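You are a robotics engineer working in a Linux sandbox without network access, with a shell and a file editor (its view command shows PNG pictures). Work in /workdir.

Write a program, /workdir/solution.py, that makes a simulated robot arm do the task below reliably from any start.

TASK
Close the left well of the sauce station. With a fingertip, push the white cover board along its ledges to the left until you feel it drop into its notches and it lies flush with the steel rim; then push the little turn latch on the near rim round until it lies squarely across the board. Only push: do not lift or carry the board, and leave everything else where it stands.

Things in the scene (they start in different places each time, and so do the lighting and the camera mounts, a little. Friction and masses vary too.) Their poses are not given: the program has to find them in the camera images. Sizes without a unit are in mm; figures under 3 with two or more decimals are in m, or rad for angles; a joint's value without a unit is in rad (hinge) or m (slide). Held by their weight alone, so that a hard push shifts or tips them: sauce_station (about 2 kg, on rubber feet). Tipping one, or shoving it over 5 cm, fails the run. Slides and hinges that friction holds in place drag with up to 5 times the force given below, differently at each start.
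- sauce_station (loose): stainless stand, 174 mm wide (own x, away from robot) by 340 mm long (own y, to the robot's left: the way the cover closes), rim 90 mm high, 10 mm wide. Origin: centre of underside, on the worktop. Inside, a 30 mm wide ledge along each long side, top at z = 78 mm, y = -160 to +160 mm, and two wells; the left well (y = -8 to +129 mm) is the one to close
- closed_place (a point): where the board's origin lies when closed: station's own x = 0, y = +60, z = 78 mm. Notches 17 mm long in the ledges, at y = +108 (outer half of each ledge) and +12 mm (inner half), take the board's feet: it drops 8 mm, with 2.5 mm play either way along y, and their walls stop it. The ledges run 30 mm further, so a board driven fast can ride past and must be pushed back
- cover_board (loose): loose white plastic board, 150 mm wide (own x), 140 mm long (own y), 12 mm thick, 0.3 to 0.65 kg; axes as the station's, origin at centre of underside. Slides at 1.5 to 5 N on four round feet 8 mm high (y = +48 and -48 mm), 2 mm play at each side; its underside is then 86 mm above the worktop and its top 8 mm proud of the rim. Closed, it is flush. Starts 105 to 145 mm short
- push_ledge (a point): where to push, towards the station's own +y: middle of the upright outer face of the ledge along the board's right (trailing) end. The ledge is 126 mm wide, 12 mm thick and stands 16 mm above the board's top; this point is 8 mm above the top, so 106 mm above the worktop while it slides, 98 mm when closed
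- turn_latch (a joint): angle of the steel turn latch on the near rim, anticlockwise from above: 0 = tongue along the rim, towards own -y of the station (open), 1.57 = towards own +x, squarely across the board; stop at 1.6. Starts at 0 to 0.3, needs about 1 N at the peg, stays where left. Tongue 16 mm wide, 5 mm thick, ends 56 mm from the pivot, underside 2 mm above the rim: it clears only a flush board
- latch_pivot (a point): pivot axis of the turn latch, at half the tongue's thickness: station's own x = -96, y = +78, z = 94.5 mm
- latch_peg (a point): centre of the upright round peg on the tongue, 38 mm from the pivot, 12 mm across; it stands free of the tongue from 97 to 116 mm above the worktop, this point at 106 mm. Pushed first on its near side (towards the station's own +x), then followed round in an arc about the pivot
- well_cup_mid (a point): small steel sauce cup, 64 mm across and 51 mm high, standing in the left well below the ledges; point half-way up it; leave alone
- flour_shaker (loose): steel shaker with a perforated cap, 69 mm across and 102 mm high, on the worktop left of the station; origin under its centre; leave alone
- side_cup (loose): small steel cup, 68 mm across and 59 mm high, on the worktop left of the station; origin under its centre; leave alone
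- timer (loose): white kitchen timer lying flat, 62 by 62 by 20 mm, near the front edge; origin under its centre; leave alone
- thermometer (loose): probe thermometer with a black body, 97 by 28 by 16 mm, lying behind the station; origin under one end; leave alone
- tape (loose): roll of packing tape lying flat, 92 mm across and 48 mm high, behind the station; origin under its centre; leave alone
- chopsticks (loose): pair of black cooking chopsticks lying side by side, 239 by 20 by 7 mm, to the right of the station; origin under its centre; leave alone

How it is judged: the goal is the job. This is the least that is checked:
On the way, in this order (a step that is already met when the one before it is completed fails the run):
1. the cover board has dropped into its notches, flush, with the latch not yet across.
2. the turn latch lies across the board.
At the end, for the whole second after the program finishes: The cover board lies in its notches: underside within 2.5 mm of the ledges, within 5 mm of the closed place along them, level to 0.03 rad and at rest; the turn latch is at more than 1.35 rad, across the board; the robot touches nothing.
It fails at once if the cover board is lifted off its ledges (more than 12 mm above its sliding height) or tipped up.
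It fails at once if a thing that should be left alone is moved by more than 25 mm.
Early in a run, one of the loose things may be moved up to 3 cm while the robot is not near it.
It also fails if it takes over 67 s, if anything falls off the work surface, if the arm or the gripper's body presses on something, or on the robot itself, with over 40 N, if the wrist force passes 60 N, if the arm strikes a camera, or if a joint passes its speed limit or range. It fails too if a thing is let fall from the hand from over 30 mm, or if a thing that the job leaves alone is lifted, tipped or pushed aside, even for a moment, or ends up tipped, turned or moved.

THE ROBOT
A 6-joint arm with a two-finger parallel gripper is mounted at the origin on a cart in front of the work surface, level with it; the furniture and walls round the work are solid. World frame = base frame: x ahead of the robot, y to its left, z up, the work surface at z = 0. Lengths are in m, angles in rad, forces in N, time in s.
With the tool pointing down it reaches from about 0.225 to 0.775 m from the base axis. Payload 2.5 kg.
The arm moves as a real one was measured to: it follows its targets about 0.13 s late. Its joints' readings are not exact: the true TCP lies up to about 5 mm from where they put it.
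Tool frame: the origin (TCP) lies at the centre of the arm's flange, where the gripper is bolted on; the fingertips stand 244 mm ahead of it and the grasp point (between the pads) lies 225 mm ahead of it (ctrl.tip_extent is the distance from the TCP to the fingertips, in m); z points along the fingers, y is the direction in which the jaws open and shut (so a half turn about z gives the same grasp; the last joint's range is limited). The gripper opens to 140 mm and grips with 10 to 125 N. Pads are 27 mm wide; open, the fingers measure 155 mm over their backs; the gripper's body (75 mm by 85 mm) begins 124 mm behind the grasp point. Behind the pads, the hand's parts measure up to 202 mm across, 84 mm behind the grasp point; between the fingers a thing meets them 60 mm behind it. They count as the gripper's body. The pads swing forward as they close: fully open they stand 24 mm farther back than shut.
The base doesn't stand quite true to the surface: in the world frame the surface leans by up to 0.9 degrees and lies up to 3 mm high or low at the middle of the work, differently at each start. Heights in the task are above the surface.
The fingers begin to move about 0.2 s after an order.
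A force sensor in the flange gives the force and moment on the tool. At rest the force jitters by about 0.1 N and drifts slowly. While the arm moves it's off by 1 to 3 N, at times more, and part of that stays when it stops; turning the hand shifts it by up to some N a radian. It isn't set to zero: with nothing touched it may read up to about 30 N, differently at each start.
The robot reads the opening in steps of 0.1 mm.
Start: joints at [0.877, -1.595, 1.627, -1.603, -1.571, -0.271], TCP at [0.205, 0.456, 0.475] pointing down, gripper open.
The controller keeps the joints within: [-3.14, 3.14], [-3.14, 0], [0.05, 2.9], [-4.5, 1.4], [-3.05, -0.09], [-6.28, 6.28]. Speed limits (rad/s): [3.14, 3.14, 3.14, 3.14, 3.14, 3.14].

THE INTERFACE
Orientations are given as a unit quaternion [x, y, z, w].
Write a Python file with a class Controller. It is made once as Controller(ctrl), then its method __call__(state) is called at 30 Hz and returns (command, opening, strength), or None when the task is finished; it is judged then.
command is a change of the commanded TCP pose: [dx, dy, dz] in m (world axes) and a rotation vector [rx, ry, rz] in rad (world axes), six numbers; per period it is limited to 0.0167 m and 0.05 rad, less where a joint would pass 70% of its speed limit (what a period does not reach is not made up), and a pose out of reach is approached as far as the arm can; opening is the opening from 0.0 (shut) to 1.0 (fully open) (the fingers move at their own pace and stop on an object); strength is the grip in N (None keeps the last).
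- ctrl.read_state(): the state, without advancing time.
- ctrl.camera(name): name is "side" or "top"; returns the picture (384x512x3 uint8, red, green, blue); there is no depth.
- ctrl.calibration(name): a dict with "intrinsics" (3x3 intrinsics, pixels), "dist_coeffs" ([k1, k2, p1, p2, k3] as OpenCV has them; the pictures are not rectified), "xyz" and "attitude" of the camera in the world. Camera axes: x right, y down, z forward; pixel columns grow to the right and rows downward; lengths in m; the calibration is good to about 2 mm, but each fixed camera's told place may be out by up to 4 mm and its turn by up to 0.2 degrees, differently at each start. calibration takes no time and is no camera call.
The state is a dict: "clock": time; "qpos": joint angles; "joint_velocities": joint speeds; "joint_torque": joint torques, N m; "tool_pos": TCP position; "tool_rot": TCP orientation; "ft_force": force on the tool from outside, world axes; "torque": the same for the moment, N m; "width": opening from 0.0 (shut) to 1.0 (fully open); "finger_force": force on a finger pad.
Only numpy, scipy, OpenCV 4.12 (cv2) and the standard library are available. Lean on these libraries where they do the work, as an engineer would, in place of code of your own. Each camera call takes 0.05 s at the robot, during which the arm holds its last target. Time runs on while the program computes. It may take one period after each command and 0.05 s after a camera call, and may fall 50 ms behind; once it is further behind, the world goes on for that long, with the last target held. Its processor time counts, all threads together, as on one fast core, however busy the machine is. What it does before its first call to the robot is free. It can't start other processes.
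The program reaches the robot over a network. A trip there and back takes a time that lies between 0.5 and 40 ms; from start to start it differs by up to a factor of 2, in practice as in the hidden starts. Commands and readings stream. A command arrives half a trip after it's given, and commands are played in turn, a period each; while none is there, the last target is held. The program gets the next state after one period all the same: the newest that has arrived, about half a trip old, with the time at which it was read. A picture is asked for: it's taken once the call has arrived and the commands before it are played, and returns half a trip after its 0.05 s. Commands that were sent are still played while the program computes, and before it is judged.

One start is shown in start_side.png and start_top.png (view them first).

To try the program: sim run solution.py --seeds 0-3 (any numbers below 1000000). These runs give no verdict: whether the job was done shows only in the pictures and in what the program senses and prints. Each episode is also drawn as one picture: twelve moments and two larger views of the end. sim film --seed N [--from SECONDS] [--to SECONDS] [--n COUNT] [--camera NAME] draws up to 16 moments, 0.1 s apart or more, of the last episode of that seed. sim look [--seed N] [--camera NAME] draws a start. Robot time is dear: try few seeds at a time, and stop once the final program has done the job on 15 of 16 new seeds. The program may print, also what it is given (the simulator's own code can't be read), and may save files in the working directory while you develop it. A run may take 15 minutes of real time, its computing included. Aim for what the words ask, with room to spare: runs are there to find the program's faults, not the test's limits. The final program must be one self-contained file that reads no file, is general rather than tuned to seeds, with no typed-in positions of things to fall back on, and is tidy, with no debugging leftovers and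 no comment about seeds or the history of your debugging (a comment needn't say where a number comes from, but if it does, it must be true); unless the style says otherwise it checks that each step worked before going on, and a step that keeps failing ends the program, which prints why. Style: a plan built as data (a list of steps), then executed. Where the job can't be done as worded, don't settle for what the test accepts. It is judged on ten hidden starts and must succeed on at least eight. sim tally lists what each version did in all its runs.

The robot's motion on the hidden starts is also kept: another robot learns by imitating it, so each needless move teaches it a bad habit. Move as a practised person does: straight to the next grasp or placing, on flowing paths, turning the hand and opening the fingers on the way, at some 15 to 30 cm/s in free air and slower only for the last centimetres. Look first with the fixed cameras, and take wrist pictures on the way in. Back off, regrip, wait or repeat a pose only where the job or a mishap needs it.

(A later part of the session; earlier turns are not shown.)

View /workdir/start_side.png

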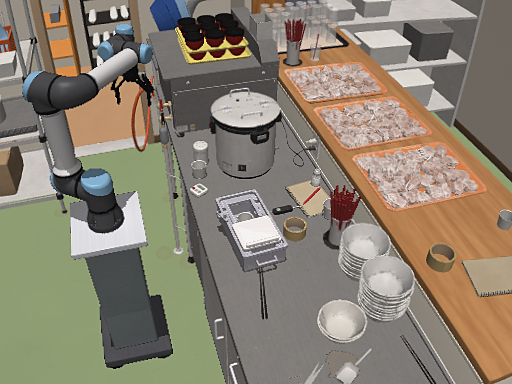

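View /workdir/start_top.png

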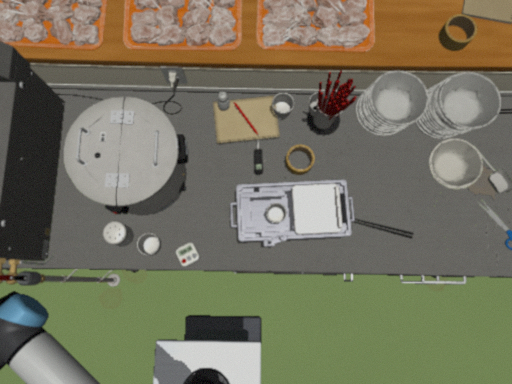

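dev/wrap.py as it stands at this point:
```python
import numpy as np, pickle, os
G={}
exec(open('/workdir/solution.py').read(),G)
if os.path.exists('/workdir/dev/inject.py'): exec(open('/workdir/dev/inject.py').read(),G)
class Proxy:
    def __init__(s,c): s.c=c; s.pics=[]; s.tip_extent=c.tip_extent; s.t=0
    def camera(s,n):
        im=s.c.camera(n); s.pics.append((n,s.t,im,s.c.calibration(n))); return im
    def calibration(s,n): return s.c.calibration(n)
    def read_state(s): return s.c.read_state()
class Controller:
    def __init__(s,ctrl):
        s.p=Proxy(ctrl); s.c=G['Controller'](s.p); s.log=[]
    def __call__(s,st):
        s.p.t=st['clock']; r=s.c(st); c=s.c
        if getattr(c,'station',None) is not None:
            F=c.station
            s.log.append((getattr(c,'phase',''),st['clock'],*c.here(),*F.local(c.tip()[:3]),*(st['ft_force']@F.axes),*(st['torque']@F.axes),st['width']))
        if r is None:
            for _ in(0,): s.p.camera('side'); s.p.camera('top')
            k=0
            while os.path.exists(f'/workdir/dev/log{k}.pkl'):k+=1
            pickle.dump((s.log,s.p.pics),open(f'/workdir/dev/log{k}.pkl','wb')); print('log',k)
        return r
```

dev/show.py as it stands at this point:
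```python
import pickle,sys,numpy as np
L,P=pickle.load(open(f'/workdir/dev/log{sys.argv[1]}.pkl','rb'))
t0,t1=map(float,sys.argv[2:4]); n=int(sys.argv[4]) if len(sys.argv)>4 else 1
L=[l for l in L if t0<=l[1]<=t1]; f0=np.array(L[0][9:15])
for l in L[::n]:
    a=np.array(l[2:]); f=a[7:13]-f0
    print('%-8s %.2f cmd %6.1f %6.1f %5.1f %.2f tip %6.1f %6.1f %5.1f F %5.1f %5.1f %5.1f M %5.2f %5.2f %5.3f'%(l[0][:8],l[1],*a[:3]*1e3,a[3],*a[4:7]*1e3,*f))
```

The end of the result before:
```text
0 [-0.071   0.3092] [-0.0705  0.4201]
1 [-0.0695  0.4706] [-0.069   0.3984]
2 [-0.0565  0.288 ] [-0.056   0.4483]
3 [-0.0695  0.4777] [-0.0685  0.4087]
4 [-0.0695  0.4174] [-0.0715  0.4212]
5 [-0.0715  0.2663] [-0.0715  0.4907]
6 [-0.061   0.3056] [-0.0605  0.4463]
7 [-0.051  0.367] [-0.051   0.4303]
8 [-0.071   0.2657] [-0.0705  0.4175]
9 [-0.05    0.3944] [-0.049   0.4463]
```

```bash
cd /workdir; sim run dev/wrap.py --seeds 0; ls pics; python3 dev/show.py 0 0 30 2
```

```text
seed 0: ran (14.59 s, 0.17 s of it while the program computed)
  peaks (forces smoothed over 0.04 s; joint_speed as a share of its limit): {'wrist_N': 10.64, 'joint_speed': 0.33}
  printed:
    [ 0.54051967 -0.22443576  0.        ] -0.06969929011747311 1.0 0.803921568627451 [-0.00658855  0.00273186  0.        ] -0.07099999999999998 0.3092413707636297 (np.float64(-0.07049999999999998), np.float64(0.42010217987751564))
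    4.025 [ 7.12866578e-06 -1.63268031e-04  0.00000000e+00] 0.0007152978937229326 0.7843137254901961 (np.float64(-0.07049999999999998), np.float64(0.1386055261480497))
    wall True -0.004325480139551793
    8.75 [ 7.65259829e-05 -2.41804555e-04  0.00000000e+00] 0.7647058823529411 (np.float64(0.06300000000000014), np.float64(0.3484311056316399))
    stop True [-0.00013271  0.00519712  0.00025158]
    log 0
seed 0 drawn, picture: /workdir/pics/film_11_0.png
1 run
film_11_0.png
look_1.png
fly      0.00 cmd -378.6  652.8 231.1 -0.35 tip -379.6  654.9 231.2 F   0.0   0.0   0.0 M  0.00  0.00 0.000
fly      0.39 cmd -376.8  648.7 231.0 -0.35 tip -379.6  654.9 231.2 F   0.0   0.1  -0.0 M  0.00 -0.00 -0.007
fly      0.46 cmd -374.9  644.6 230.9 -0.35 tip -379.2  654.1 231.2 F  -0.4   0.6   0.1 M  0.09  0.05 0.003
fly      0.53 cmd -372.6  639.7 230.8 -0.35 tip -378.0  651.4 231.0 F  -0.4   0.6  -1.1 M  0.05  0.03 -0.007
fly      0.59 cmd -368.1  629.9 230.5 -0.34 tip -376.3  647.9 231.0 F  -1.2   0.9  -1.2 M  0.05  0.00 -0.012
fly      0.66 cmd -362.5  617.8 230.2 -0.34 tip -374.3  643.5 230.9 F  -1.0   1.7  -0.2 M  0.16  0.08 -0.007
fly      0.72 cmd -355.9  603.4 229.8 -0.33 tip -371.1  636.5 230.7 F  -1.5   0.1  -0.6 M  0.14  0.05 -0.007
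fly      0.79 cmd -348.4  587.2 229.3 -0.32 tip -366.6  626.8 230.4 F  -1.4   1.8  -1.1 M  0.13  0.06 0.003
fly      0.86 cmd -340.6  570.3 228.8 -0.32 tip -360.8  614.6 230.1 F   0.2  -0.6  -0.3 M  0.11  0.04 -0.002
fly      0.93 cmd -332.8  553.4 228.3 -0.31 tip -354.0  600.1 229.8 F  -0.7   0.3  -1.5 M  0.08  0.03 -0.008
fly      0.99 cmd -325.1  536.5 227.8 -0.30 tip -346.6  584.1 229.4 F  -0.6   1.2  -0.8 M  0.05  0.01 -0.000
fly      1.06 cmd -317.3  519.6 227.2 -0.30 tip -338.9  567.6 228.9 F  -0.8   1.5  -0.1 M  0.03  0.02 0.001
fly      1.12 cmd -309.5  502.7 226.6 -0.29 tip -331.1  550.8 228.4 F  -0.7   1.3  -0.1 M  0.03  0.01 -0.007
fly      1.19 cmd -301.7  485.8 226.0 -0.28 tip -323.4  533.9 227.9 F  -0.1   0.3  -0.3 M  0.02  0.02 -0.002
fly      1.26 cmd -293.9  468.9 225.4 -0.27 tip -315.6  517.0 227.3 F  -1.3   0.5  -0.1 M  0.02  0.01 -0.007
fly      1.32 cmd -286.2  452.0 224.8 -0.27 tip -307.8  500.2 226.7 F  -1.9   0.6  -0.5 M  0.02  0.02 -0.004
fly      1.39 cmd -278.4  435.1 224.1 -0.26 tip -300.0  483.3 226.1 F  -0.8   1.7  -0.6 M  0.03  0.02 -0.009
fly      1.46 cmd -270.6  418.2 223.4 -0.25 tip -292.2  466.4 225.4 F  -0.6   0.1  -1.1 M  0.02  0.02 -0.005
fly      1.52 cmd -262.8  401.3 222.7 -0.24 tip -284.4  449.5 224.8 F  -1.7   1.3   0.4 M  0.03  0.02 0.001
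fly      1.59 cmd -255.0  384.4 222.0 -0.24 tip -276.7  432.6 224.1 F  -1.5   1.6   0.6 M  0.04  0.02 0.002
fly      1.66 cmd -247.2  367.5 221.2 -0.23 tip -268.9  415.7 223.4 F  -0.3   0.5   0.8 M  0.03  0.03 -0.000
fly      1.73 cmd -239.5  350.6 220.4 -0.22 tip -261.1  398.9 222.7 F  -0.3   1.6  -0.6 M  0.04  0.03 0.007
fly      1.79 cmd -231.7  333.7 219.6 -0.22 tip -253.3  382.0 221.9 F  -2.4   1.0  -0.8 M  0.04  0.02 0.003
fly      1.86 cmd -223.9  316.8 218.7 -0.21 tip -245.5  365.1 221.1 F   0.4  -0.8  -0.5 M  0.05  0.02 0.008
fly      1.93 cmd -216.1  299.9 217.8 -0.20 tip -237.8  348.3 220.4 F   0.5   1.1  -0.1 M  0.04  0.03 -0.007
fly      1.99 cmd -208.4  283.0 216.9 -0.19 tip -230.0  331.4 219.5 F  -0.8   1.1   0.1 M  0.04  0.03 -0.002
fly      2.06 cmd -200.6  266.1 216.0 -0.19 tip -222.2  314.5 218.6 F  -0.9   0.6   0.1 M  0.04  0.04 0.005
fly      2.12 cmd -192.8  249.2 215.0 -0.18 tip -214.5  297.7 217.7 F  -2.4   0.7   0.2 M  0.04  0.04 0.002
fly      2.19 cmd -185.0  232.3 214.0 -0.17 tip -206.7  280.8 216.8 F  -2.2   0.5  -0.4 M  0.04  0.03 0.001
fly      2.26 cmd -177.3  215.5 212.9 -0.16 tip -199.0  263.9 215.9 F  -0.6   1.2   1.1 M  0.04  0.04 0.008
fly      2.33 cmd -169.5  198.6 211.8 -0.16 tip -191.2  247.0 214.9 F  -1.2   1.8   0.6 M  0.04  0.03 -0.000
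fly      2.39 cmd -161.7  181.7 210.6 -0.15 tip -183.4  230.2 213.9 F  -1.9  -0.5  -0.9 M  0.04  0.04 0.000
fly      2.46 cmd -153.9  164.8 209.4 -0.14 tip -175.7  213.3 212.8 F  -1.8   0.6  -0.8 M  0.04  0.03 -0.003
fly      2.52 cmd -146.2  148.0 208.1 -0.14 tip -167.9  196.4 211.7 F  -3.1  -0.2  -0.1 M  0.05  0.04 0.005
fly      2.59 cmd -138.4  131.1 206.7 -0.13 tip -160.2  179.5 210.5 F  -2.7   0.0   0.1 M  0.05  0.04 0.008
fly      2.66 cmd -130.6  114.2 205.3 -0.12 tip -152.4  162.6 209.3 F  -1.4   0.5  -0.2 M  0.04  0.05 0.004
fly      2.73 cmd -122.9   97.4 203.9 -0.11 tip -144.7  145.8 208.0 F  -0.8   1.5  -2.0 M  0.05  0.05 -0.005
fly      2.79 cmd -115.1   80.5 202.3 -0.11 tip -136.9  128.9 206.7 F  -1.1   0.9  -1.4 M  0.05  0.05 0.002
fly      2.86 cmd -107.4   63.7 200.7 -0.10 tip -129.2  112.0 205.3 F  -1.6  -0.4   0.4 M  0.06  0.05 -0.001
fly      2.92 cmd  -99.6   46.8 198.9 -0.09 tip -121.4   95.2 203.8 F  -0.0   0.2  -0.3 M  0.05  0.04 -0.002
fly      2.99 cmd  -91.9   30.0 197.1 -0.09 tip -113.7   78.3 202.2 F  -1.9  -1.5   0.2 M  0.06  0.05 0.001
fly      3.06 cmd  -84.1   13.2 195.1 -0.08 tip -105.9   61.4 200.6 F  -1.4   0.5   1.4 M  0.06  0.03 -0.003
fly      3.12 cmd  -76.4   -3.6 193.0 -0.07 tip  -98.2   44.6 198.8 F  -1.8   0.7  -0.5 M  0.04  0.05 0.004
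fly      3.19 cmd  -68.7  -20.4 190.7 -0.06 tip  -90.4   27.8 197.0 F  -2.1  -0.7   0.6 M  0.05  0.05 0.001
fly      3.26 cmd  -60.9  -37.1 188.3 -0.06 tip  -82.7   10.9 195.0 F  -1.0   0.7   0.3 M  0.06  0.05 -0.004
fly      3.33 cmd  -53.2  -53.9 185.6 -0.05 tip  -75.0   -5.9 192.9 F  -0.4  -1.2  -0.6 M  0.06  0.05 0.000
fly      3.39 cmd  -45.5  -70.6 182.6 -0.04 tip  -67.3  -22.7 190.6 F  -3.1  -0.3   0.5 M  0.06  0.06 -0.001
fly      3.46 cmd  -37.9  -87.2 179.4 -0.04 tip  -59.6  -39.4 188.1 F  -2.0   0.7   0.4 M  0.07  0.07 -0.002
fly      3.52 cmd  -30.3 -103.8 175.6 -0.03 tip  -51.9  -56.2 185.3 F  -1.2   0.4  -1.1 M  0.06  0.06 0.002
fly      3.59 cmd  -22.7 -120.2 171.3 -0.02 tip  -44.2  -72.9 182.3 F  -2.8   0.9   0.0 M  0.06  0.05 -0.004
fly      3.66 cmd  -15.6 -135.5 166.4 -0.01 tip  -36.5  -89.5 179.0 F  -3.3  -0.3  -0.9 M  0.05  0.05 0.006
fly      3.73 cmd   -9.8 -148.2 161.2 -0.01 tip  -28.9 -106.1 175.1 F  -3.7  -0.1   0.4 M  0.04  0.05 0.012
fly      3.79 cmd   -5.2 -158.2 155.7 -0.00 tip  -21.6 -122.1 170.6 F  -2.0  -1.2   0.5 M -0.02  0.03 -0.005
fly      3.86 cmd   -2.0 -165.1 149.9 -0.00 tip  -15.0 -136.5 165.7 F  -1.6  -0.3  -0.1 M -0.05  0.02 0.009
fly      3.92 cmd   -0.4 -168.7 144.2 -0.00 tip   -9.5 -148.6 160.3 F  -2.7  -0.2  -0.5 M -0.05  0.03 -0.002
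fly      3.99 cmd   -0.0 -169.5 140.0 0.00 tip   -5.3 -158.0 154.7 F  -2.4   0.4   0.9 M -0.07  0.02 -0.003
down     4.15 cmd   -0.0 -169.4 135.1 -0.00 tip   -0.9 -168.0 142.6 F  -2.1  -0.7  -1.0 M  0.00  0.04 0.002
down     4.22 cmd   -0.0 -169.5 129.8 -0.00 tip   -0.5 -168.9 140.5 F  -2.0  -0.2   0.7 M  0.04  0.05 -0.006
down     4.28 cmd   -0.0 -169.5 124.4 -0.00 tip   -0.1 -169.3 138.0 F  -2.3   0.0   0.6 M  0.05  0.05 0.004
down     4.35 cmd   -0.0 -169.5 119.1 -0.00 tip    0.0 -169.5 133.9 F  -2.4  -0.7  -0.3 M  0.04  0.06 0.015
down     4.42 cmd   -0.0 -169.5 113.7 -0.00 tip    0.0 -169.5 128.8 F  -3.2   0.4   0.2 M  0.06  0.06 0.002
down     4.48 cmd   -0.0 -169.5 108.3 0.00 tip    0.0 -169.5 123.6 F  -2.5   0.5  -0.2 M  0.06  0.06 -0.002
down     4.55 cmd   -0.0 -169.2 103.0 0.00 tip    0.0 -169.5 118.3 F  -1.7   0.9  -0.3 M  0.05  0.06 0.003
down     4.62 cmd   -0.0 -165.5 100.0 0.00 tip    0.0 -169.5 112.9 F  -2.5  -0.4   0.1 M  0.06  0.07 0.005
down     4.68 cmd   -0.0 -161.7 100.0 0.00 tip    0.0 -169.3 107.6 F  -2.8  -1.7   0.6 M  0.01  0.06 0.010
down     4.75 cmd   -0.0 -158.6 100.0 0.00 tip   -0.1 -167.6 103.0 F  -2.7  -1.6  -0.2 M -0.04  0.06 0.012
down     4.82 cmd    0.0 -155.6 100.0 0.00 tip   -0.2 -164.5 100.9 F  -2.3  -0.4  -0.7 M  0.05  0.07 0.004
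down     4.88 cmd   -0.0 -152.6 100.0 0.00 tip   -0.1 -161.3 100.2 F  -2.1  -0.7   0.1 M  0.04  0.06 0.000
down     4.95 cmd    0.0 -149.6 100.0 0.00 tip   -0.0 -158.2 100.1 F  -2.1  -0.0  -0.2 M  0.05  0.07 0.009
down     5.02 cmd   -0.0 -146.6 100.0 0.00 tip   -0.0 -155.4 100.1 F  -2.2  -2.1  -0.3 M -0.38  0.08 0.021
down     5.08 cmd    0.0 -142.3 100.0 0.00 tip   -0.0 -152.4 100.1 F  -2.4  -2.1  -0.3 M -0.48  0.08 0.014
down     5.15 cmd   -0.0 -135.8 100.0 0.00 tip   -0.0 -149.4 100.1 F  -3.6  -2.6  -0.4 M -0.52  0.08 0.011
down     5.22 cmd    0.0 -129.1 100.0 0.00 tip   -0.0 -145.9 100.1 F  -1.8  -3.6   1.0 M -0.67  0.08 0.010
down     5.28 cmd    0.0 -122.4 100.0 0.00 tip    0.0 -140.9 100.2 F  -1.8  -3.3   0.7 M -0.68  0.08 0.018
down     5.35 cmd   -0.0 -115.7 100.0 0.00 tip    0.0 -134.9 100.2 F  -2.3  -2.4   2.1 M -0.65  0.08 0.016
down     5.42 cmd    0.0 -109.0 100.0 0.00 tip    0.1 -128.4 100.3 F  -2.8  -2.1   0.5 M -0.66  0.07 0.016
down     5.48 cmd   -0.0 -102.3 100.0 0.00 tip    0.1 -121.8 100.3 F  -2.7  -3.3   1.9 M -0.68  0.06 0.010
down     5.55 cmd    0.0  -95.6 100.0 0.00 tip    0.1 -115.1 100.3 F  -2.4  -2.3   3.4 M -0.70  0.06 0.017
down     5.62 cmd   -0.0  -88.9 100.0 0.00 tip    0.1 -108.5 100.4 F  -3.0  -2.3   2.9 M -0.75  0.07 0.006
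down     5.68 cmd   -0.0  -82.2 100.0 0.00 tip    0.2 -101.8 100.4 F  -1.8  -2.4   3.8 M -0.80  0.06 0.010
down     5.75 cmd   -0.0  -75.5 100.0 0.00 tip    0.2  -95.1 100.5 F  -2.0  -3.7   3.7 M -0.82  0.06 -0.001
down     5.82 cmd    0.0  -68.8 100.0 0.00 tip    0.2  -88.4 100.4 F  -2.2  -3.4   3.1 M -0.77  0.06 0.003
down     5.88 cmd    0.0  -62.1 100.0 0.00 tip    0.2  -81.7 100.4 F  -2.1  -3.9   3.8 M -0.79  0.06 0.005
down     5.95 cmd   -0.0  -55.4 100.0 0.00 tip    0.2  -75.0 100.4 F  -1.1  -3.0   3.3 M -0.79  0.06 0.006
down     6.02 cmd   -0.0  -48.7 100.0 0.00 tip    0.2  -68.3 100.4 F  -2.5  -2.5   3.2 M -0.77  0.06 0.001
down     6.08 cmd   -0.0  -42.0 100.0 0.00 tip    0.2  -61.6 100.4 F  -2.4  -2.1   2.4 M -0.77  0.06 0.008
down     6.15 cmd    0.0  -37.2 100.0 0.00 tip    0.2  -54.9 100.4 F  -2.6  -2.6   3.2 M -0.74  0.06 0.004
down     6.22 cmd    0.0  -35.0 100.0 0.00 tip    0.2  -48.2 100.4 F  -2.5  -4.2   2.9 M -0.70  0.05 0.018
creep    6.28 cmd   -0.0  -34.1 100.0 0.00 tip    0.2  -42.3 100.4 F  -3.5  -2.0   2.1 M -0.52  0.05 0.008
creep    6.35 cmd    0.0  -33.3 100.0 0.00 tip    0.2  -38.2 100.4 F  -2.5  -1.7   2.5 M -0.45  0.05 0.011
creep    6.42 cmd    0.0  -32.5 100.0 0.00 tip    0.1  -35.8 100.2 F  -3.3  -0.2  -0.6 M  0.00  0.17 0.010
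creep    6.48 cmd   -0.0  -31.7 100.0 0.00 tip    0.0  -34.3 100.1 F  -2.8  -0.3  -0.0 M  0.06  0.07 0.010
creep    6.55 cmd    0.0  -30.9 100.0 0.00 tip    0.0  -33.3 100.0 F  -2.8  -0.7  -0.1 M  0.05  0.07 0.007
creep    6.62 cmd    0.0  -30.1 100.0 0.00 tip    0.0  -32.4 100.0 F  -2.5  -0.0  -0.0 M  0.05  0.06 0.009
creep    6.68 cmd   -0.0  -29.3 100.0 0.00 tip    0.0  -31.6 100.0 F  -1.9  -0.3   0.1 M  0.04  0.07 0.008
creep    6.75 cmd    0.0  -28.5 100.0 0.00 tip    0.0  -30.8 100.0 F  -2.3  -0.1   0.1 M  0.05  0.06 0.005
creep    6.82 cmd   -0.0  -27.7 100.0 0.00 tip    0.0  -30.0 100.0 F  -2.4  -0.3  -0.3 M  0.05  0.07 0.015
creep    6.88 cmd    0.0  -26.9 100.0 0.00 tip    0.0  -29.2 100.0 F  -2.4  -0.1   0.2 M  0.06  0.06 0.005
creep    6.95 cmd   -0.0  -26.1 100.0 0.00 tip   -0.0  -28.5 100.0 F  -2.7  -1.5  -0.1 M -0.43  0.06 0.010
creep    7.02 cmd    0.0  -25.3 100.0 0.00 tip   -0.0  -27.8 100.0 F  -2.7  -1.6  -0.4 M -0.42  0.07 0.012
creep    7.08 cmd    0.0  -24.5 100.0 0.00 tip   -0.0  -27.0 100.0 F  -2.3  -1.6  -0.3 M -0.41  0.08 0.014
creep    7.15 cmd   -0.0  -23.7 100.0 0.00 tip   -0.0  -26.2 100.0 F  -2.5  -1.3   0.1 M -0.42  0.08 0.005
creep    7.22 cmd    0.0  -22.9 100.0 0.00 tip   -0.0  -25.5 100.1 F  -2.2  -3.7  -1.0 M -1.27 -0.03 0.016
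round    7.28 cmd   -0.1  -24.3 100.0 0.00 tip   -0.0  -25.2 100.1 F  -1.5  -7.9  -2.1 M -2.64 -0.18 0.009
round    7.35 cmd   -1.3  -28.2 100.4 0.00 tip   -0.0  -25.0 100.2 F  -1.4 -10.6  -1.7 M -3.59 -0.16 0.015
round    7.42 cmd   -6.1  -32.8 101.7 0.00 tip   -0.1  -25.3 100.3 F  -1.6  -7.0  -2.1 M -2.37 -0.29 0.009
round    7.48 cmd  -14.7  -35.9 103.9 0.00 tip   -0.7  -26.3 100.2 F  -1.5   1.2  -0.6 M  0.19 -0.04 -0.002
round    7.55 cmd  -24.4  -37.2 106.1 0.00 tip   -3.3  -29.4 100.8 F  -0.6   0.7  -0.6 M  0.08 -0.09 0.005
round    7.62 cmd  -34.3  -37.3 108.2 0.00 tip   -9.0  -33.0 102.3 F  -1.4  -0.2  -0.8 M  0.01 -0.08 0.008
round    7.68 cmd  -44.2  -36.9 109.9 0.00 tip  -17.0  -35.5 104.3 F  -3.0  -0.5   0.1 M -0.00  0.00 0.004
round    7.75 cmd  -54.2  -36.0 111.4 0.00 tip  -26.3  -36.8 106.4 F  -2.9  -0.1   0.4 M  0.01  0.02 -0.005
round    7.82 cmd  -64.1  -34.9 112.5 0.00 tip  -35.9  -37.1 108.4 F  -1.7   0.6  -0.3 M  0.01  0.04 0.012
round    7.88 cmd  -74.1  -33.3 113.3 0.00 tip  -45.8  -36.7 110.1 F  -2.0   0.6   1.1 M  0.04  0.05 -0.001
round    7.95 cmd  -83.9  -31.3 113.9 0.00 tip  -55.7  -35.8 111.5 F  -2.6   0.1   0.5 M  0.03  0.05 0.009
round    8.02 cmd  -93.7  -28.7 114.1 0.00 tip  -65.6  -34.6 112.6 F  -2.5  -1.0  -0.3 M  0.05  0.05 0.002
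round    8.08 cmd -103.2  -25.5 114.1 0.00 tip  -75.5  -32.9 113.4 F  -2.0   0.5   0.3 M  0.04  0.05 0.001
round    8.15 cmd -112.4  -21.3 113.8 0.00 tip  -85.3  -30.8 113.9 F  -3.3  -1.1  -0.2 M  0.02  0.06 0.004
round    8.22 cmd -120.9  -16.0 113.1 0.00 tip  -95.0  -28.1 114.2 F  -3.1   0.2   0.5 M  0.02  0.07 0.007
round    8.28 cmd -128.4   -9.3 112.0 0.00 tip -104.5  -24.6 114.1 F  -1.6  -0.2  -0.4 M  0.01  0.07 0.008
round    8.35 cmd -134.2   -1.2 110.5 0.00 tip -113.4  -20.1 113.7 F  -3.2  -2.0   0.9 M  0.00  0.08 0.015
round    8.42 cmd -138.1    7.9 108.7 0.00 tip -121.6  -14.5 112.9 F  -3.0  -0.9   0.7 M -0.02  0.10 0.003
round    8.48 cmd -139.8   17.6 106.8 0.00 tip -128.6   -7.5 111.7 F  -3.0  -1.1   1.0 M -0.00  0.11 0.008
round    8.55 cmd -138.3   27.3 104.8 0.00 tip -133.9    0.6 110.2 F  -2.5  -1.0  -0.3 M  0.01  0.15 0.004
round    8.62 cmd -133.2   33.7 103.4 0.00 tip -137.3    9.7 108.5 F  -2.7  -2.0  -0.7 M  0.02  0.16 0.009
round    8.68 cmd -127.9   35.6 103.0 0.00 tip -138.1   19.1 106.6 F  -3.2  -0.8  -0.9 M  0.08  0.20 0.012
arc      8.75 cmd -124.5   35.7 103.0 0.00 tip -135.9   27.2 104.9 F  -2.1   1.1   0.1 M  0.19  0.15 0.005
arc      8.91 cmd -121.5   35.7 103.0 0.00 tip -127.6   34.9 103.2 F  -2.2  -0.4   0.0 M  0.09 -0.00 0.009
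arc      8.97 cmd -118.4   35.7 103.0 0.00 tip -126.0   35.5 103.0 F  -3.0  -0.9   0.4 M  0.05  0.11 0.008
arc      9.04 cmd -115.4   35.7 103.0 0.00 tip -123.6   35.6 103.0 F  -3.2  -0.5   0.4 M  0.04  0.09 0.005
arc      9.11 cmd -112.5   35.0 103.0 0.04 tip -120.9   35.6 103.0 F  -3.3  -0.4  -0.1 M  0.05  0.08 0.009
arc      9.18 cmd -109.7   33.9 103.0 0.11 tip -117.9   35.7 103.0 F  -2.7  -0.1   0.0 M  0.05  0.07 -0.005
arc      9.24 cmd -106.8   33.0 103.0 0.18 tip -115.0   35.4 103.0 F  -2.8   0.3  -0.5 M  0.08  0.08 -0.002
arc      9.31 cmd -103.8   32.4 103.0 0.26 tip -112.1   34.7 103.0 F  -3.2  -0.9  -0.6 M  0.06  0.08 0.004
arc      9.38 cmd -100.8   31.9 103.0 0.33 tip -109.2   33.8 103.0 F  -3.6  -0.3   0.2 M  0.06  0.10 0.017
arc      9.44 cmd  -97.8   31.7 103.0 0.40 tip -106.5   33.0 103.0 F  -8.3   0.8   2.3 M  0.26  1.40 0.021
arc      9.51 cmd  -94.8   31.6 103.0 0.47 tip -103.7   32.4 102.9 F  -8.8   0.1   1.5 M  0.25  1.38 0.028
arc      9.57 cmd  -91.8   31.8 103.0 0.54 tip -100.8   32.0 102.9 F  -7.9  -0.5   1.4 M  0.25  1.42 0.024
arc      9.64 cmd  -88.8   32.3 103.0 0.62 tip  -97.8   31.8 102.9 F  -7.2  -2.1   2.3 M  0.24  1.44 0.039
arc      9.71 cmd  -85.8   32.9 103.0 0.69 tip  -94.8   31.8 102.9 F  -9.9  -1.2   0.9 M  0.24  1.49 0.038
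arc      9.78 cmd  -82.9   33.7 103.0 0.76 tip  -91.7   32.0 102.9 F  -9.8  -1.2   1.5 M  0.23  1.53 0.039
arc      9.84 cmd  -80.0   34.8 103.0 0.83 tip  -88.8   32.5 102.9 F -10.4  -1.4   2.4 M  0.22  1.59 0.042
arc      9.91 cmd  -77.3   36.0 103.0 0.90 tip  -85.8   33.1 102.9 F -11.3  -1.5   1.0 M  0.19  1.65 0.054
arc      9.97 cmd  -74.6   37.5 103.0 0.98 tip  -83.0   34.0 102.9 F -12.9  -2.2   1.4 M  0.16  1.71 0.054
arc      10.04 cmd  -72.1   39.1 103.0 1.05 tip  -80.1   35.0 102.9 F -11.4  -2.4   1.1 M  0.04  1.71 0.052
arc      10.11 cmd  -69.6   40.9 103.0 1.12 tip  -77.4   36.3 102.9 F -11.1  -4.6   1.3 M -0.04  1.76 0.056
arc      10.18 cmd  -67.4   42.9 103.0 1.19 tip  -74.8   37.7 102.9 F -12.1  -4.2   1.3 M -0.19  1.72 0.068
arc      10.24 cmd  -65.2   45.0 103.0 1.26 tip  -72.2   39.3 102.9 F -13.3  -4.7   1.9 M -0.32  1.68 0.066
arc      10.31 cmd  -63.3   47.2 103.0 1.33 tip  -69.8   41.1 102.9 F -11.8  -7.6   1.4 M -0.41  1.71 0.067
arccreep 10.38 cmd  -62.6   48.1 103.0 1.36 tip  -67.6   43.0 102.9 F -11.7  -7.9   0.7 M -0.51  1.65 0.069
arccreep 10.44 cmd  -62.2   48.8 103.0 1.38 tip  -65.5   45.1 102.9 F -12.1  -6.6   1.3 M -0.57  1.64 0.084
arccreep 10.51 cmd  -61.7   49.4 103.0 1.40 tip  -64.0   46.7 102.9 F -11.2  -8.9   1.5 M -0.60  1.60 0.090
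arccreep 10.57 cmd  -61.2   50.1 103.0 1.42 tip  -63.2   47.7 102.9 F -11.4  -9.1   1.7 M -0.66  1.57 0.086
arccreep 10.64 cmd  -60.8   50.8 103.0 1.44 tip  -62.6   48.5 102.9 F -10.8 -10.3   1.0 M -0.72  1.53 0.086
arccreep 10.71 cmd  -60.3   51.4 103.0 1.46 tip  -62.1   49.2 102.9 F -11.0  -9.8   1.5 M -0.74  1.55 0.082
arccreep 10.78 cmd  -59.9   52.1 103.0 1.47 tip  -61.6   49.9 103.0 F -11.8 -10.1   1.2 M -0.78  1.53 0.085
arccreep 10.84 cmd  -59.5   52.8 103.0 1.49 tip  -61.1   50.5 102.9 F -11.2 -10.1   0.4 M -0.80  1.51 0.076
arccreep 10.91 cmd  -59.1   53.5 103.0 1.51 tip  -60.7   51.2 103.0 F -10.3 -10.2   0.8 M -0.80  1.52 0.089
arccreep 10.97 cmd  -58.7   54.2 103.0 1.53 tip  -60.2   51.9 102.9 F -10.7 -10.5   0.8 M -0.83  1.48 0.084
arccreep 11.04 cmd  -58.4   54.9 103.0 1.55 tip  -59.8   52.5 103.0 F -10.6 -10.6   0.9 M -0.87  1.49 0.090
arccreep 11.11 cmd  -58.0   55.7 103.0 1.57 tip  -59.4   53.2 103.0 F -11.0 -11.1   0.3 M -0.89  1.48 0.089
arccreep 11.18 cmd  -58.0   56.5 103.0 1.57 tip  -59.0   54.0 103.0 F -11.7 -10.6   0.2 M -0.93  1.44 0.102
arccreep 11.24 cmd  -58.0   57.3 103.0 1.57 tip  -58.7   54.7 103.0 F -10.7 -10.6   0.4 M -0.96  1.40 0.086
arccreep 11.31 cmd  -58.0   58.1 103.0 1.57 tip  -58.4   55.4 103.0 F -10.3 -11.6   0.5 M -1.04  1.20 0.083
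arccreep 11.38 cmd  -58.0   58.9 103.0 1.57 tip  -58.3   56.2 103.0 F  -9.2 -12.0  -0.1 M -1.13  0.88 0.085
arccreep 11.44 cmd  -58.0   59.7 103.0 1.57 tip  -58.2   56.9 103.1 F  -8.0 -12.2  -1.1 M -1.23  0.53 0.069
arccreep 11.51 cmd  -58.0   60.5 103.0 1.57 tip  -58.0   57.7 103.1 F  -6.9 -12.0  -1.5 M -1.31  0.19 0.060
arccreep 11.57 cmd  -58.0   61.3 103.0 1.57 tip  -57.9   58.5 103.1 F  -5.9 -12.2  -1.3 M -1.38 -0.12 0.060
arccreep 11.64 cmd  -58.0   62.1 103.0 1.57 tip  -57.8   59.3 103.1 F  -5.3 -12.6  -1.0 M -1.42 -0.41 0.058
arccreep 11.71 cmd  -58.0   62.9 103.0 1.57 tip  -57.8   60.1 103.2 F  -4.3 -12.5  -1.8 M -1.45 -0.68 0.048
arccreep 11.78 cmd  -58.0   63.7 103.0 1.57 tip  -57.7   60.9 103.2 F  -3.4 -12.7  -2.0 M -1.46 -0.90 0.048
arccreep 11.84 cmd  -58.0   64.5 103.0 1.57 tip  -57.6   61.6 103.2 F  -3.0 -14.6  -3.0 M -2.10 -1.08 0.035
away     11.91 cmd  -58.0   64.6 103.0 1.57 tip  -57.6   62.0 103.3 F  -2.3 -18.1  -4.1 M -3.31 -1.22 0.047
away     11.97 cmd  -58.0   62.3 104.4 1.57 tip  -57.7   62.6 103.2 F  -3.7 -17.7  -3.7 M -3.10 -0.71 0.060
away     12.04 cmd  -58.0   60.1 109.2 1.57 tip  -57.8   63.1 103.2 F  -4.4 -16.7  -3.7 M -2.93 -0.60 0.059
away     12.11 cmd  -58.0   58.6 117.0 1.57 tip  -58.0   62.6 103.7 F  -5.3 -12.4  -5.1 M -1.44 -0.22 0.058
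away     12.18 cmd  -58.0   57.8 126.9 1.57 tip  -58.2   61.7 106.1 F  -7.0  -7.9  -1.8 M  0.00  0.33 0.066
away     12.24 cmd  -58.0   57.3 136.8 1.57 tip  -58.2   60.1 111.5 F  -7.1  -7.3  -1.4 M -0.03  0.34 0.065
away     12.31 cmd  -58.0   57.1 146.8 1.57 tip  -58.1   58.8 119.4 F  -6.9  -8.1  -0.8 M -0.04  0.32 0.067
away     12.38 cmd  -58.0   57.0 156.7 1.57 tip  -58.0   57.9 128.6 F  -7.5  -7.7  -1.4 M -0.05  0.32 0.074
away     12.44 cmd  -58.0   57.0 166.6 1.57 tip  -57.9   57.4 138.3 F  -8.4  -7.3   0.3 M -0.02  0.33 0.061
away     12.51 cmd  -58.0   56.9 174.6 1.57 tip  -57.9   57.1 148.3 F  -7.8  -6.3  -1.1 M -0.02  0.32 0.068
away     12.57 cmd  -58.0   56.9 179.9 1.57 tip  -57.9   57.0 158.1 F  -7.2  -6.7  -0.3 M -0.02  0.33 0.067
away     12.64 cmd  -58.0   56.9 182.3 1.57 tip  -57.8   56.9 167.2 F  -7.9  -7.4   0.6 M -0.02  0.32 0.065
away     12.71 cmd  -58.0   56.9 183.0 1.57 tip  -57.8   56.8 174.5 F  -7.4  -8.7   0.8 M -0.02  0.33 0.061
away     12.78 cmd  -58.0   56.9 183.0 1.57 tip  -57.8   56.8 179.3 F  -7.2  -7.5  -0.2 M -0.01  0.31 0.066
away     12.84 cmd  -58.0   56.9 183.0 1.57 tip  -57.8   56.9 181.7 F  -7.4  -7.9   0.3 M -0.02  0.33 0.075
away     12.91 cmd  -58.0   56.9 183.0 1.57 tip  -57.9   56.9 182.6 F  -7.1  -8.2  -0.3 M -0.03  0.33 0.078
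```

View /workdir/pics/film_11_0.png

```bash
cd /workdir; cat > dev/pics.py <<'E'
import pickle,sys,numpy as np,cv2
L,P=pickle.load(open(f'/workdir/dev/log{sys.argv[1]}.pkl','rb'))
ims=[]
for n,t,im,c in P[2:6]:
    cr=im[140:290,200:400] if n=='top' else im[130:280,150:350]
    ims.append(cv2.resize(cr[:,:,::-1],None,fx=4,fy=4,interpolation=cv2.INTER_CUBIC))
while len(ims)<4: ims.append(ims[0]*0)
cv2.imwrite('/workdir/dev/a.png',np.vstack([np.hstack(ims[:2]),np.hstack(ims[2:])]))
E
python3 dev/pics.py 0;  python3 dev/show.py 0 6.2 7.55 1
```

View /workdir/dev/a.png

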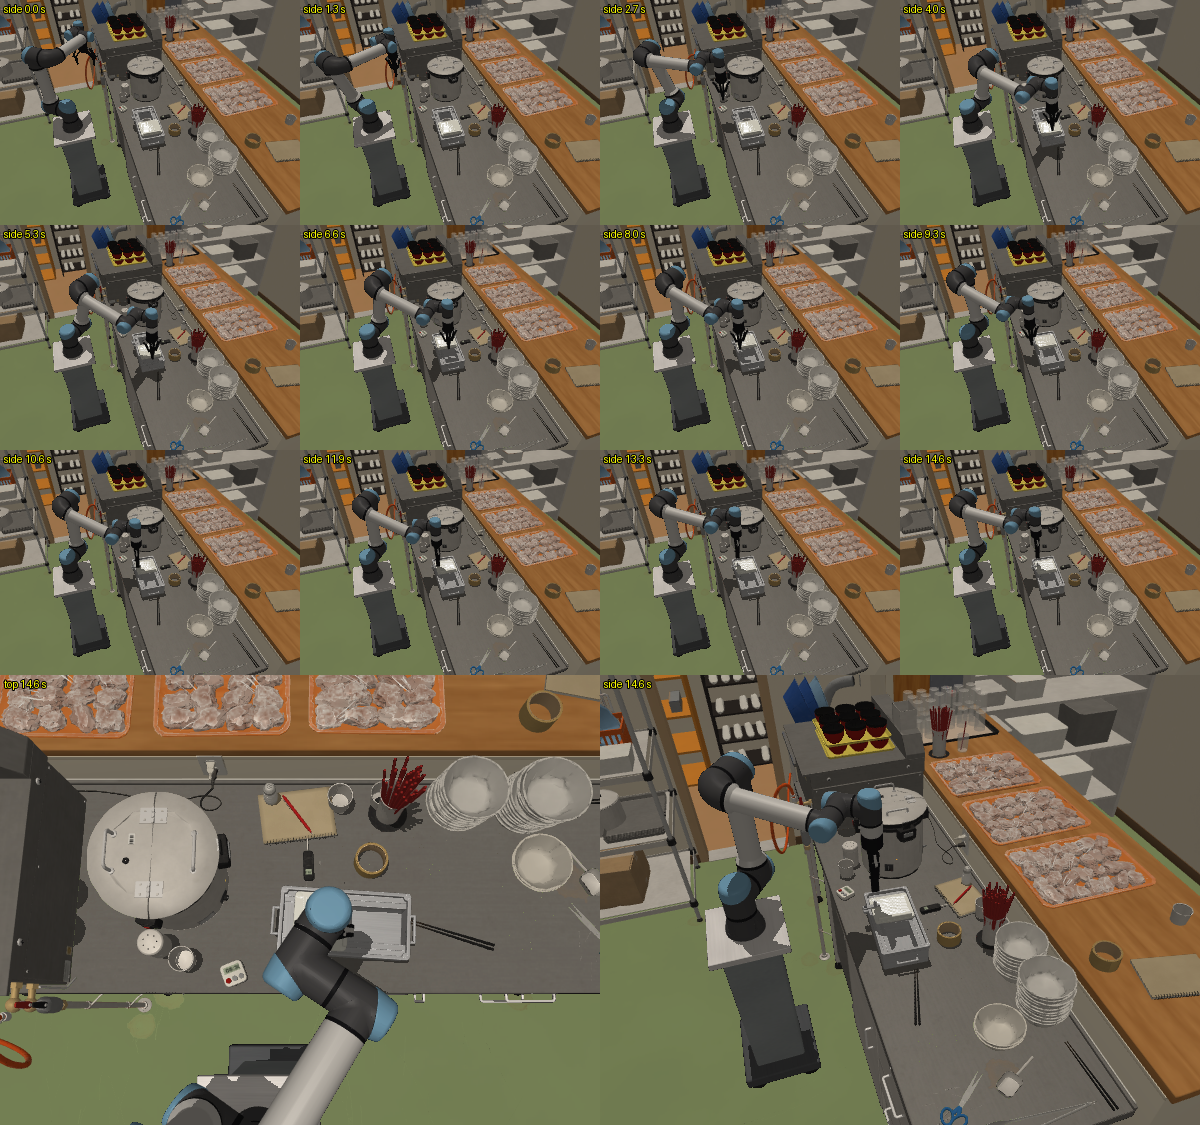

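```text
down     6.22 cmd    0.0  -35.0 100.0 0.00 tip    0.2  -48.2 100.4 F   0.0   0.0   0.0 M  0.00  0.00 0.000
creep    6.25 cmd    0.0  -34.5 100.0 0.00 tip    0.2  -45.1 100.4 F  -0.7   1.6  -0.5 M  0.09  0.01 -0.008
creep    6.28 cmd   -0.0  -34.1 100.0 0.00 tip    0.2  -42.3 100.4 F  -1.0   2.2  -0.8 M  0.18  0.00 -0.010
creep    6.32 cmd   -0.0  -33.7 100.0 0.00 tip    0.2  -40.0 100.4 F  -0.6   2.0  -0.4 M  0.23  0.01 -0.016
creep    6.35 cmd    0.0  -33.3 100.0 0.00 tip    0.2  -38.2 100.4 F  -0.1   2.5  -0.5 M  0.25  0.00 -0.007
creep    6.38 cmd    0.0  -32.9 100.0 0.00 tip    0.2  -36.8 100.3 F  -0.2   3.1  -2.0 M  0.49  0.12 -0.001
creep    6.42 cmd    0.0  -32.5 100.0 0.00 tip    0.1  -35.8 100.2 F  -0.9   4.0  -3.5 M  0.70  0.11 -0.008
creep    6.45 cmd   -0.0  -32.1 100.0 0.00 tip    0.0  -34.9 100.1 F  -0.0   4.2  -3.2 M  0.77  0.01 -0.011
creep    6.48 cmd   -0.0  -31.7 100.0 0.00 tip    0.0  -34.3 100.1 F  -0.3   3.8  -3.0 M  0.75  0.01 -0.008
creep    6.52 cmd   -0.0  -31.3 100.0 0.00 tip    0.0  -33.8 100.0 F  -0.4   3.5  -3.2 M  0.76  0.01 -0.010
creep    6.55 cmd    0.0  -30.9 100.0 0.00 tip    0.0  -33.3 100.0 F  -0.3   3.4  -3.1 M  0.74  0.02 -0.011
creep    6.58 cmd    0.0  -30.5 100.0 0.00 tip    0.0  -32.9 100.0 F  -0.1   3.7  -2.9 M  0.75  0.02 -0.012
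creep    6.62 cmd    0.0  -30.1 100.0 0.00 tip    0.0  -32.4 100.0 F  -0.1   4.1  -2.9 M  0.75  0.01 -0.009
creep    6.65 cmd   -0.0  -29.7 100.0 0.00 tip    0.0  -32.0 100.0 F   0.2   3.8  -3.2 M  0.74  0.01 -0.006
creep    6.68 cmd   -0.0  -29.3 100.0 0.00 tip    0.0  -31.6 100.0 F   0.6   3.9  -2.8 M  0.74  0.01 -0.010
creep    6.72 cmd    0.0  -28.9 100.0 0.00 tip   -0.0  -31.2 100.0 F   0.2   3.8  -2.8 M  0.75  0.00 -0.010
creep    6.75 cmd    0.0  -28.5 100.0 0.00 tip    0.0  -30.8 100.0 F   0.2   4.0  -2.8 M  0.75  0.01 -0.013
creep    6.78 cmd    0.0  -28.1 100.0 0.00 tip    0.0  -30.4 100.0 F  -0.3   3.9  -3.1 M  0.74  0.01 -0.010
creep    6.82 cmd   -0.0  -27.7 100.0 0.00 tip    0.0  -30.0 100.0 F   0.0   3.9  -3.3 M  0.74  0.02 -0.003
creep    6.85 cmd   -0.0  -27.3 100.0 0.00 tip   -0.0  -29.6 100.0 F   0.4   3.9  -2.8 M  0.74  0.00 -0.009
creep    6.88 cmd    0.0  -26.9 100.0 0.00 tip    0.0  -29.2 100.0 F   0.1   4.1  -2.7 M  0.76  0.01 -0.013
creep    6.92 cmd   -0.0  -26.5 100.0 0.00 tip   -0.0  -28.8 100.0 F  -0.4   3.5  -2.9 M  0.49  0.01 -0.007
creep    6.95 cmd   -0.0  -26.1 100.0 0.00 tip   -0.0  -28.5 100.0 F  -0.2   2.6  -3.0 M  0.27  0.01 -0.008
creep    6.98 cmd    0.0  -25.7 100.0 0.00 tip   -0.0  -28.2 100.0 F  -0.1   2.7  -3.1 M  0.28  0.02 -0.009
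creep    7.02 cmd    0.0  -25.3 100.0 0.00 tip   -0.0  -27.8 100.0 F  -0.2   2.5  -3.3 M  0.27  0.02 -0.006
creep    7.05 cmd    0.0  -24.9 100.0 0.00 tip   -0.0  -27.4 100.0 F  -0.0   2.2  -3.0 M  0.28  0.03 0.002
creep    7.08 cmd    0.0  -24.5 100.0 0.00 tip   -0.0  -27.0 100.0 F   0.1   2.6  -3.3 M  0.29  0.03 -0.004
creep    7.12 cmd   -0.0  -24.1 100.0 0.00 tip   -0.0  -26.6 100.0 F  -0.3   2.8  -3.0 M  0.28  0.03 -0.009
creep    7.15 cmd   -0.0  -23.7 100.0 0.00 tip   -0.0  -26.2 100.0 F  -0.1   2.8  -2.8 M  0.28  0.03 -0.013
creep    7.18 cmd    0.0  -23.3 100.0 0.00 tip   -0.0  -25.8 100.0 F  -0.3   2.8  -2.9 M  0.28  0.02 -0.005
creep    7.22 cmd    0.0  -22.9 100.0 0.00 tip   -0.0  -25.5 100.1 F   0.2   0.4  -3.9 M -0.57 -0.09 -0.002
round    7.25 cmd   -0.0  -23.5 100.0 0.00 tip   -0.0  -25.3 100.1 F   0.5  -1.8  -5.1 M -1.29 -0.16 0.007
round    7.28 cmd   -0.1  -24.3 100.0 0.00 tip   -0.0  -25.2 100.1 F   1.0  -3.7  -5.0 M -1.95 -0.23 -0.009
round    7.32 cmd   -0.4  -26.0 100.1 0.00 tip   -0.0  -25.1 100.2 F   0.9  -5.7  -5.0 M -2.57 -0.23 -0.000
round    7.35 cmd   -1.3  -28.2 100.4 0.00 tip   -0.0  -25.0 100.2 F   1.0  -6.4  -4.6 M -2.89 -0.22 -0.003
round    7.38 cmd   -3.2  -30.6 100.9 0.00 tip   -0.0  -25.1 100.3 F   1.0  -5.9  -4.9 M -2.60 -0.25 -0.008
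round    7.42 cmd   -6.1  -32.8 101.7 0.00 tip   -0.1  -25.3 100.3 F   0.9  -2.9  -5.0 M -1.67 -0.34 -0.009
round    7.45 cmd  -10.0  -34.6 102.7 0.00 tip   -0.2  -25.6 100.3 F   1.8   2.1  -4.9 M -0.06 -0.51 -0.021
round    7.48 cmd  -14.7  -35.9 103.9 0.00 tip   -0.7  -26.3 100.2 F   0.9   5.4  -3.5 M  0.89 -0.09 -0.020
round    7.52 cmd  -19.5  -36.7 105.0 0.00 tip   -1.6  -27.6 100.4 F   1.3   4.8  -3.4 M  0.83 -0.12 -0.012
round    7.55 cmd  -24.4  -37.2 106.1 0.00 tip   -3.3  -29.4 100.8 F   1.9   4.8  -3.5 M  0.77 -0.14 -0.013
```

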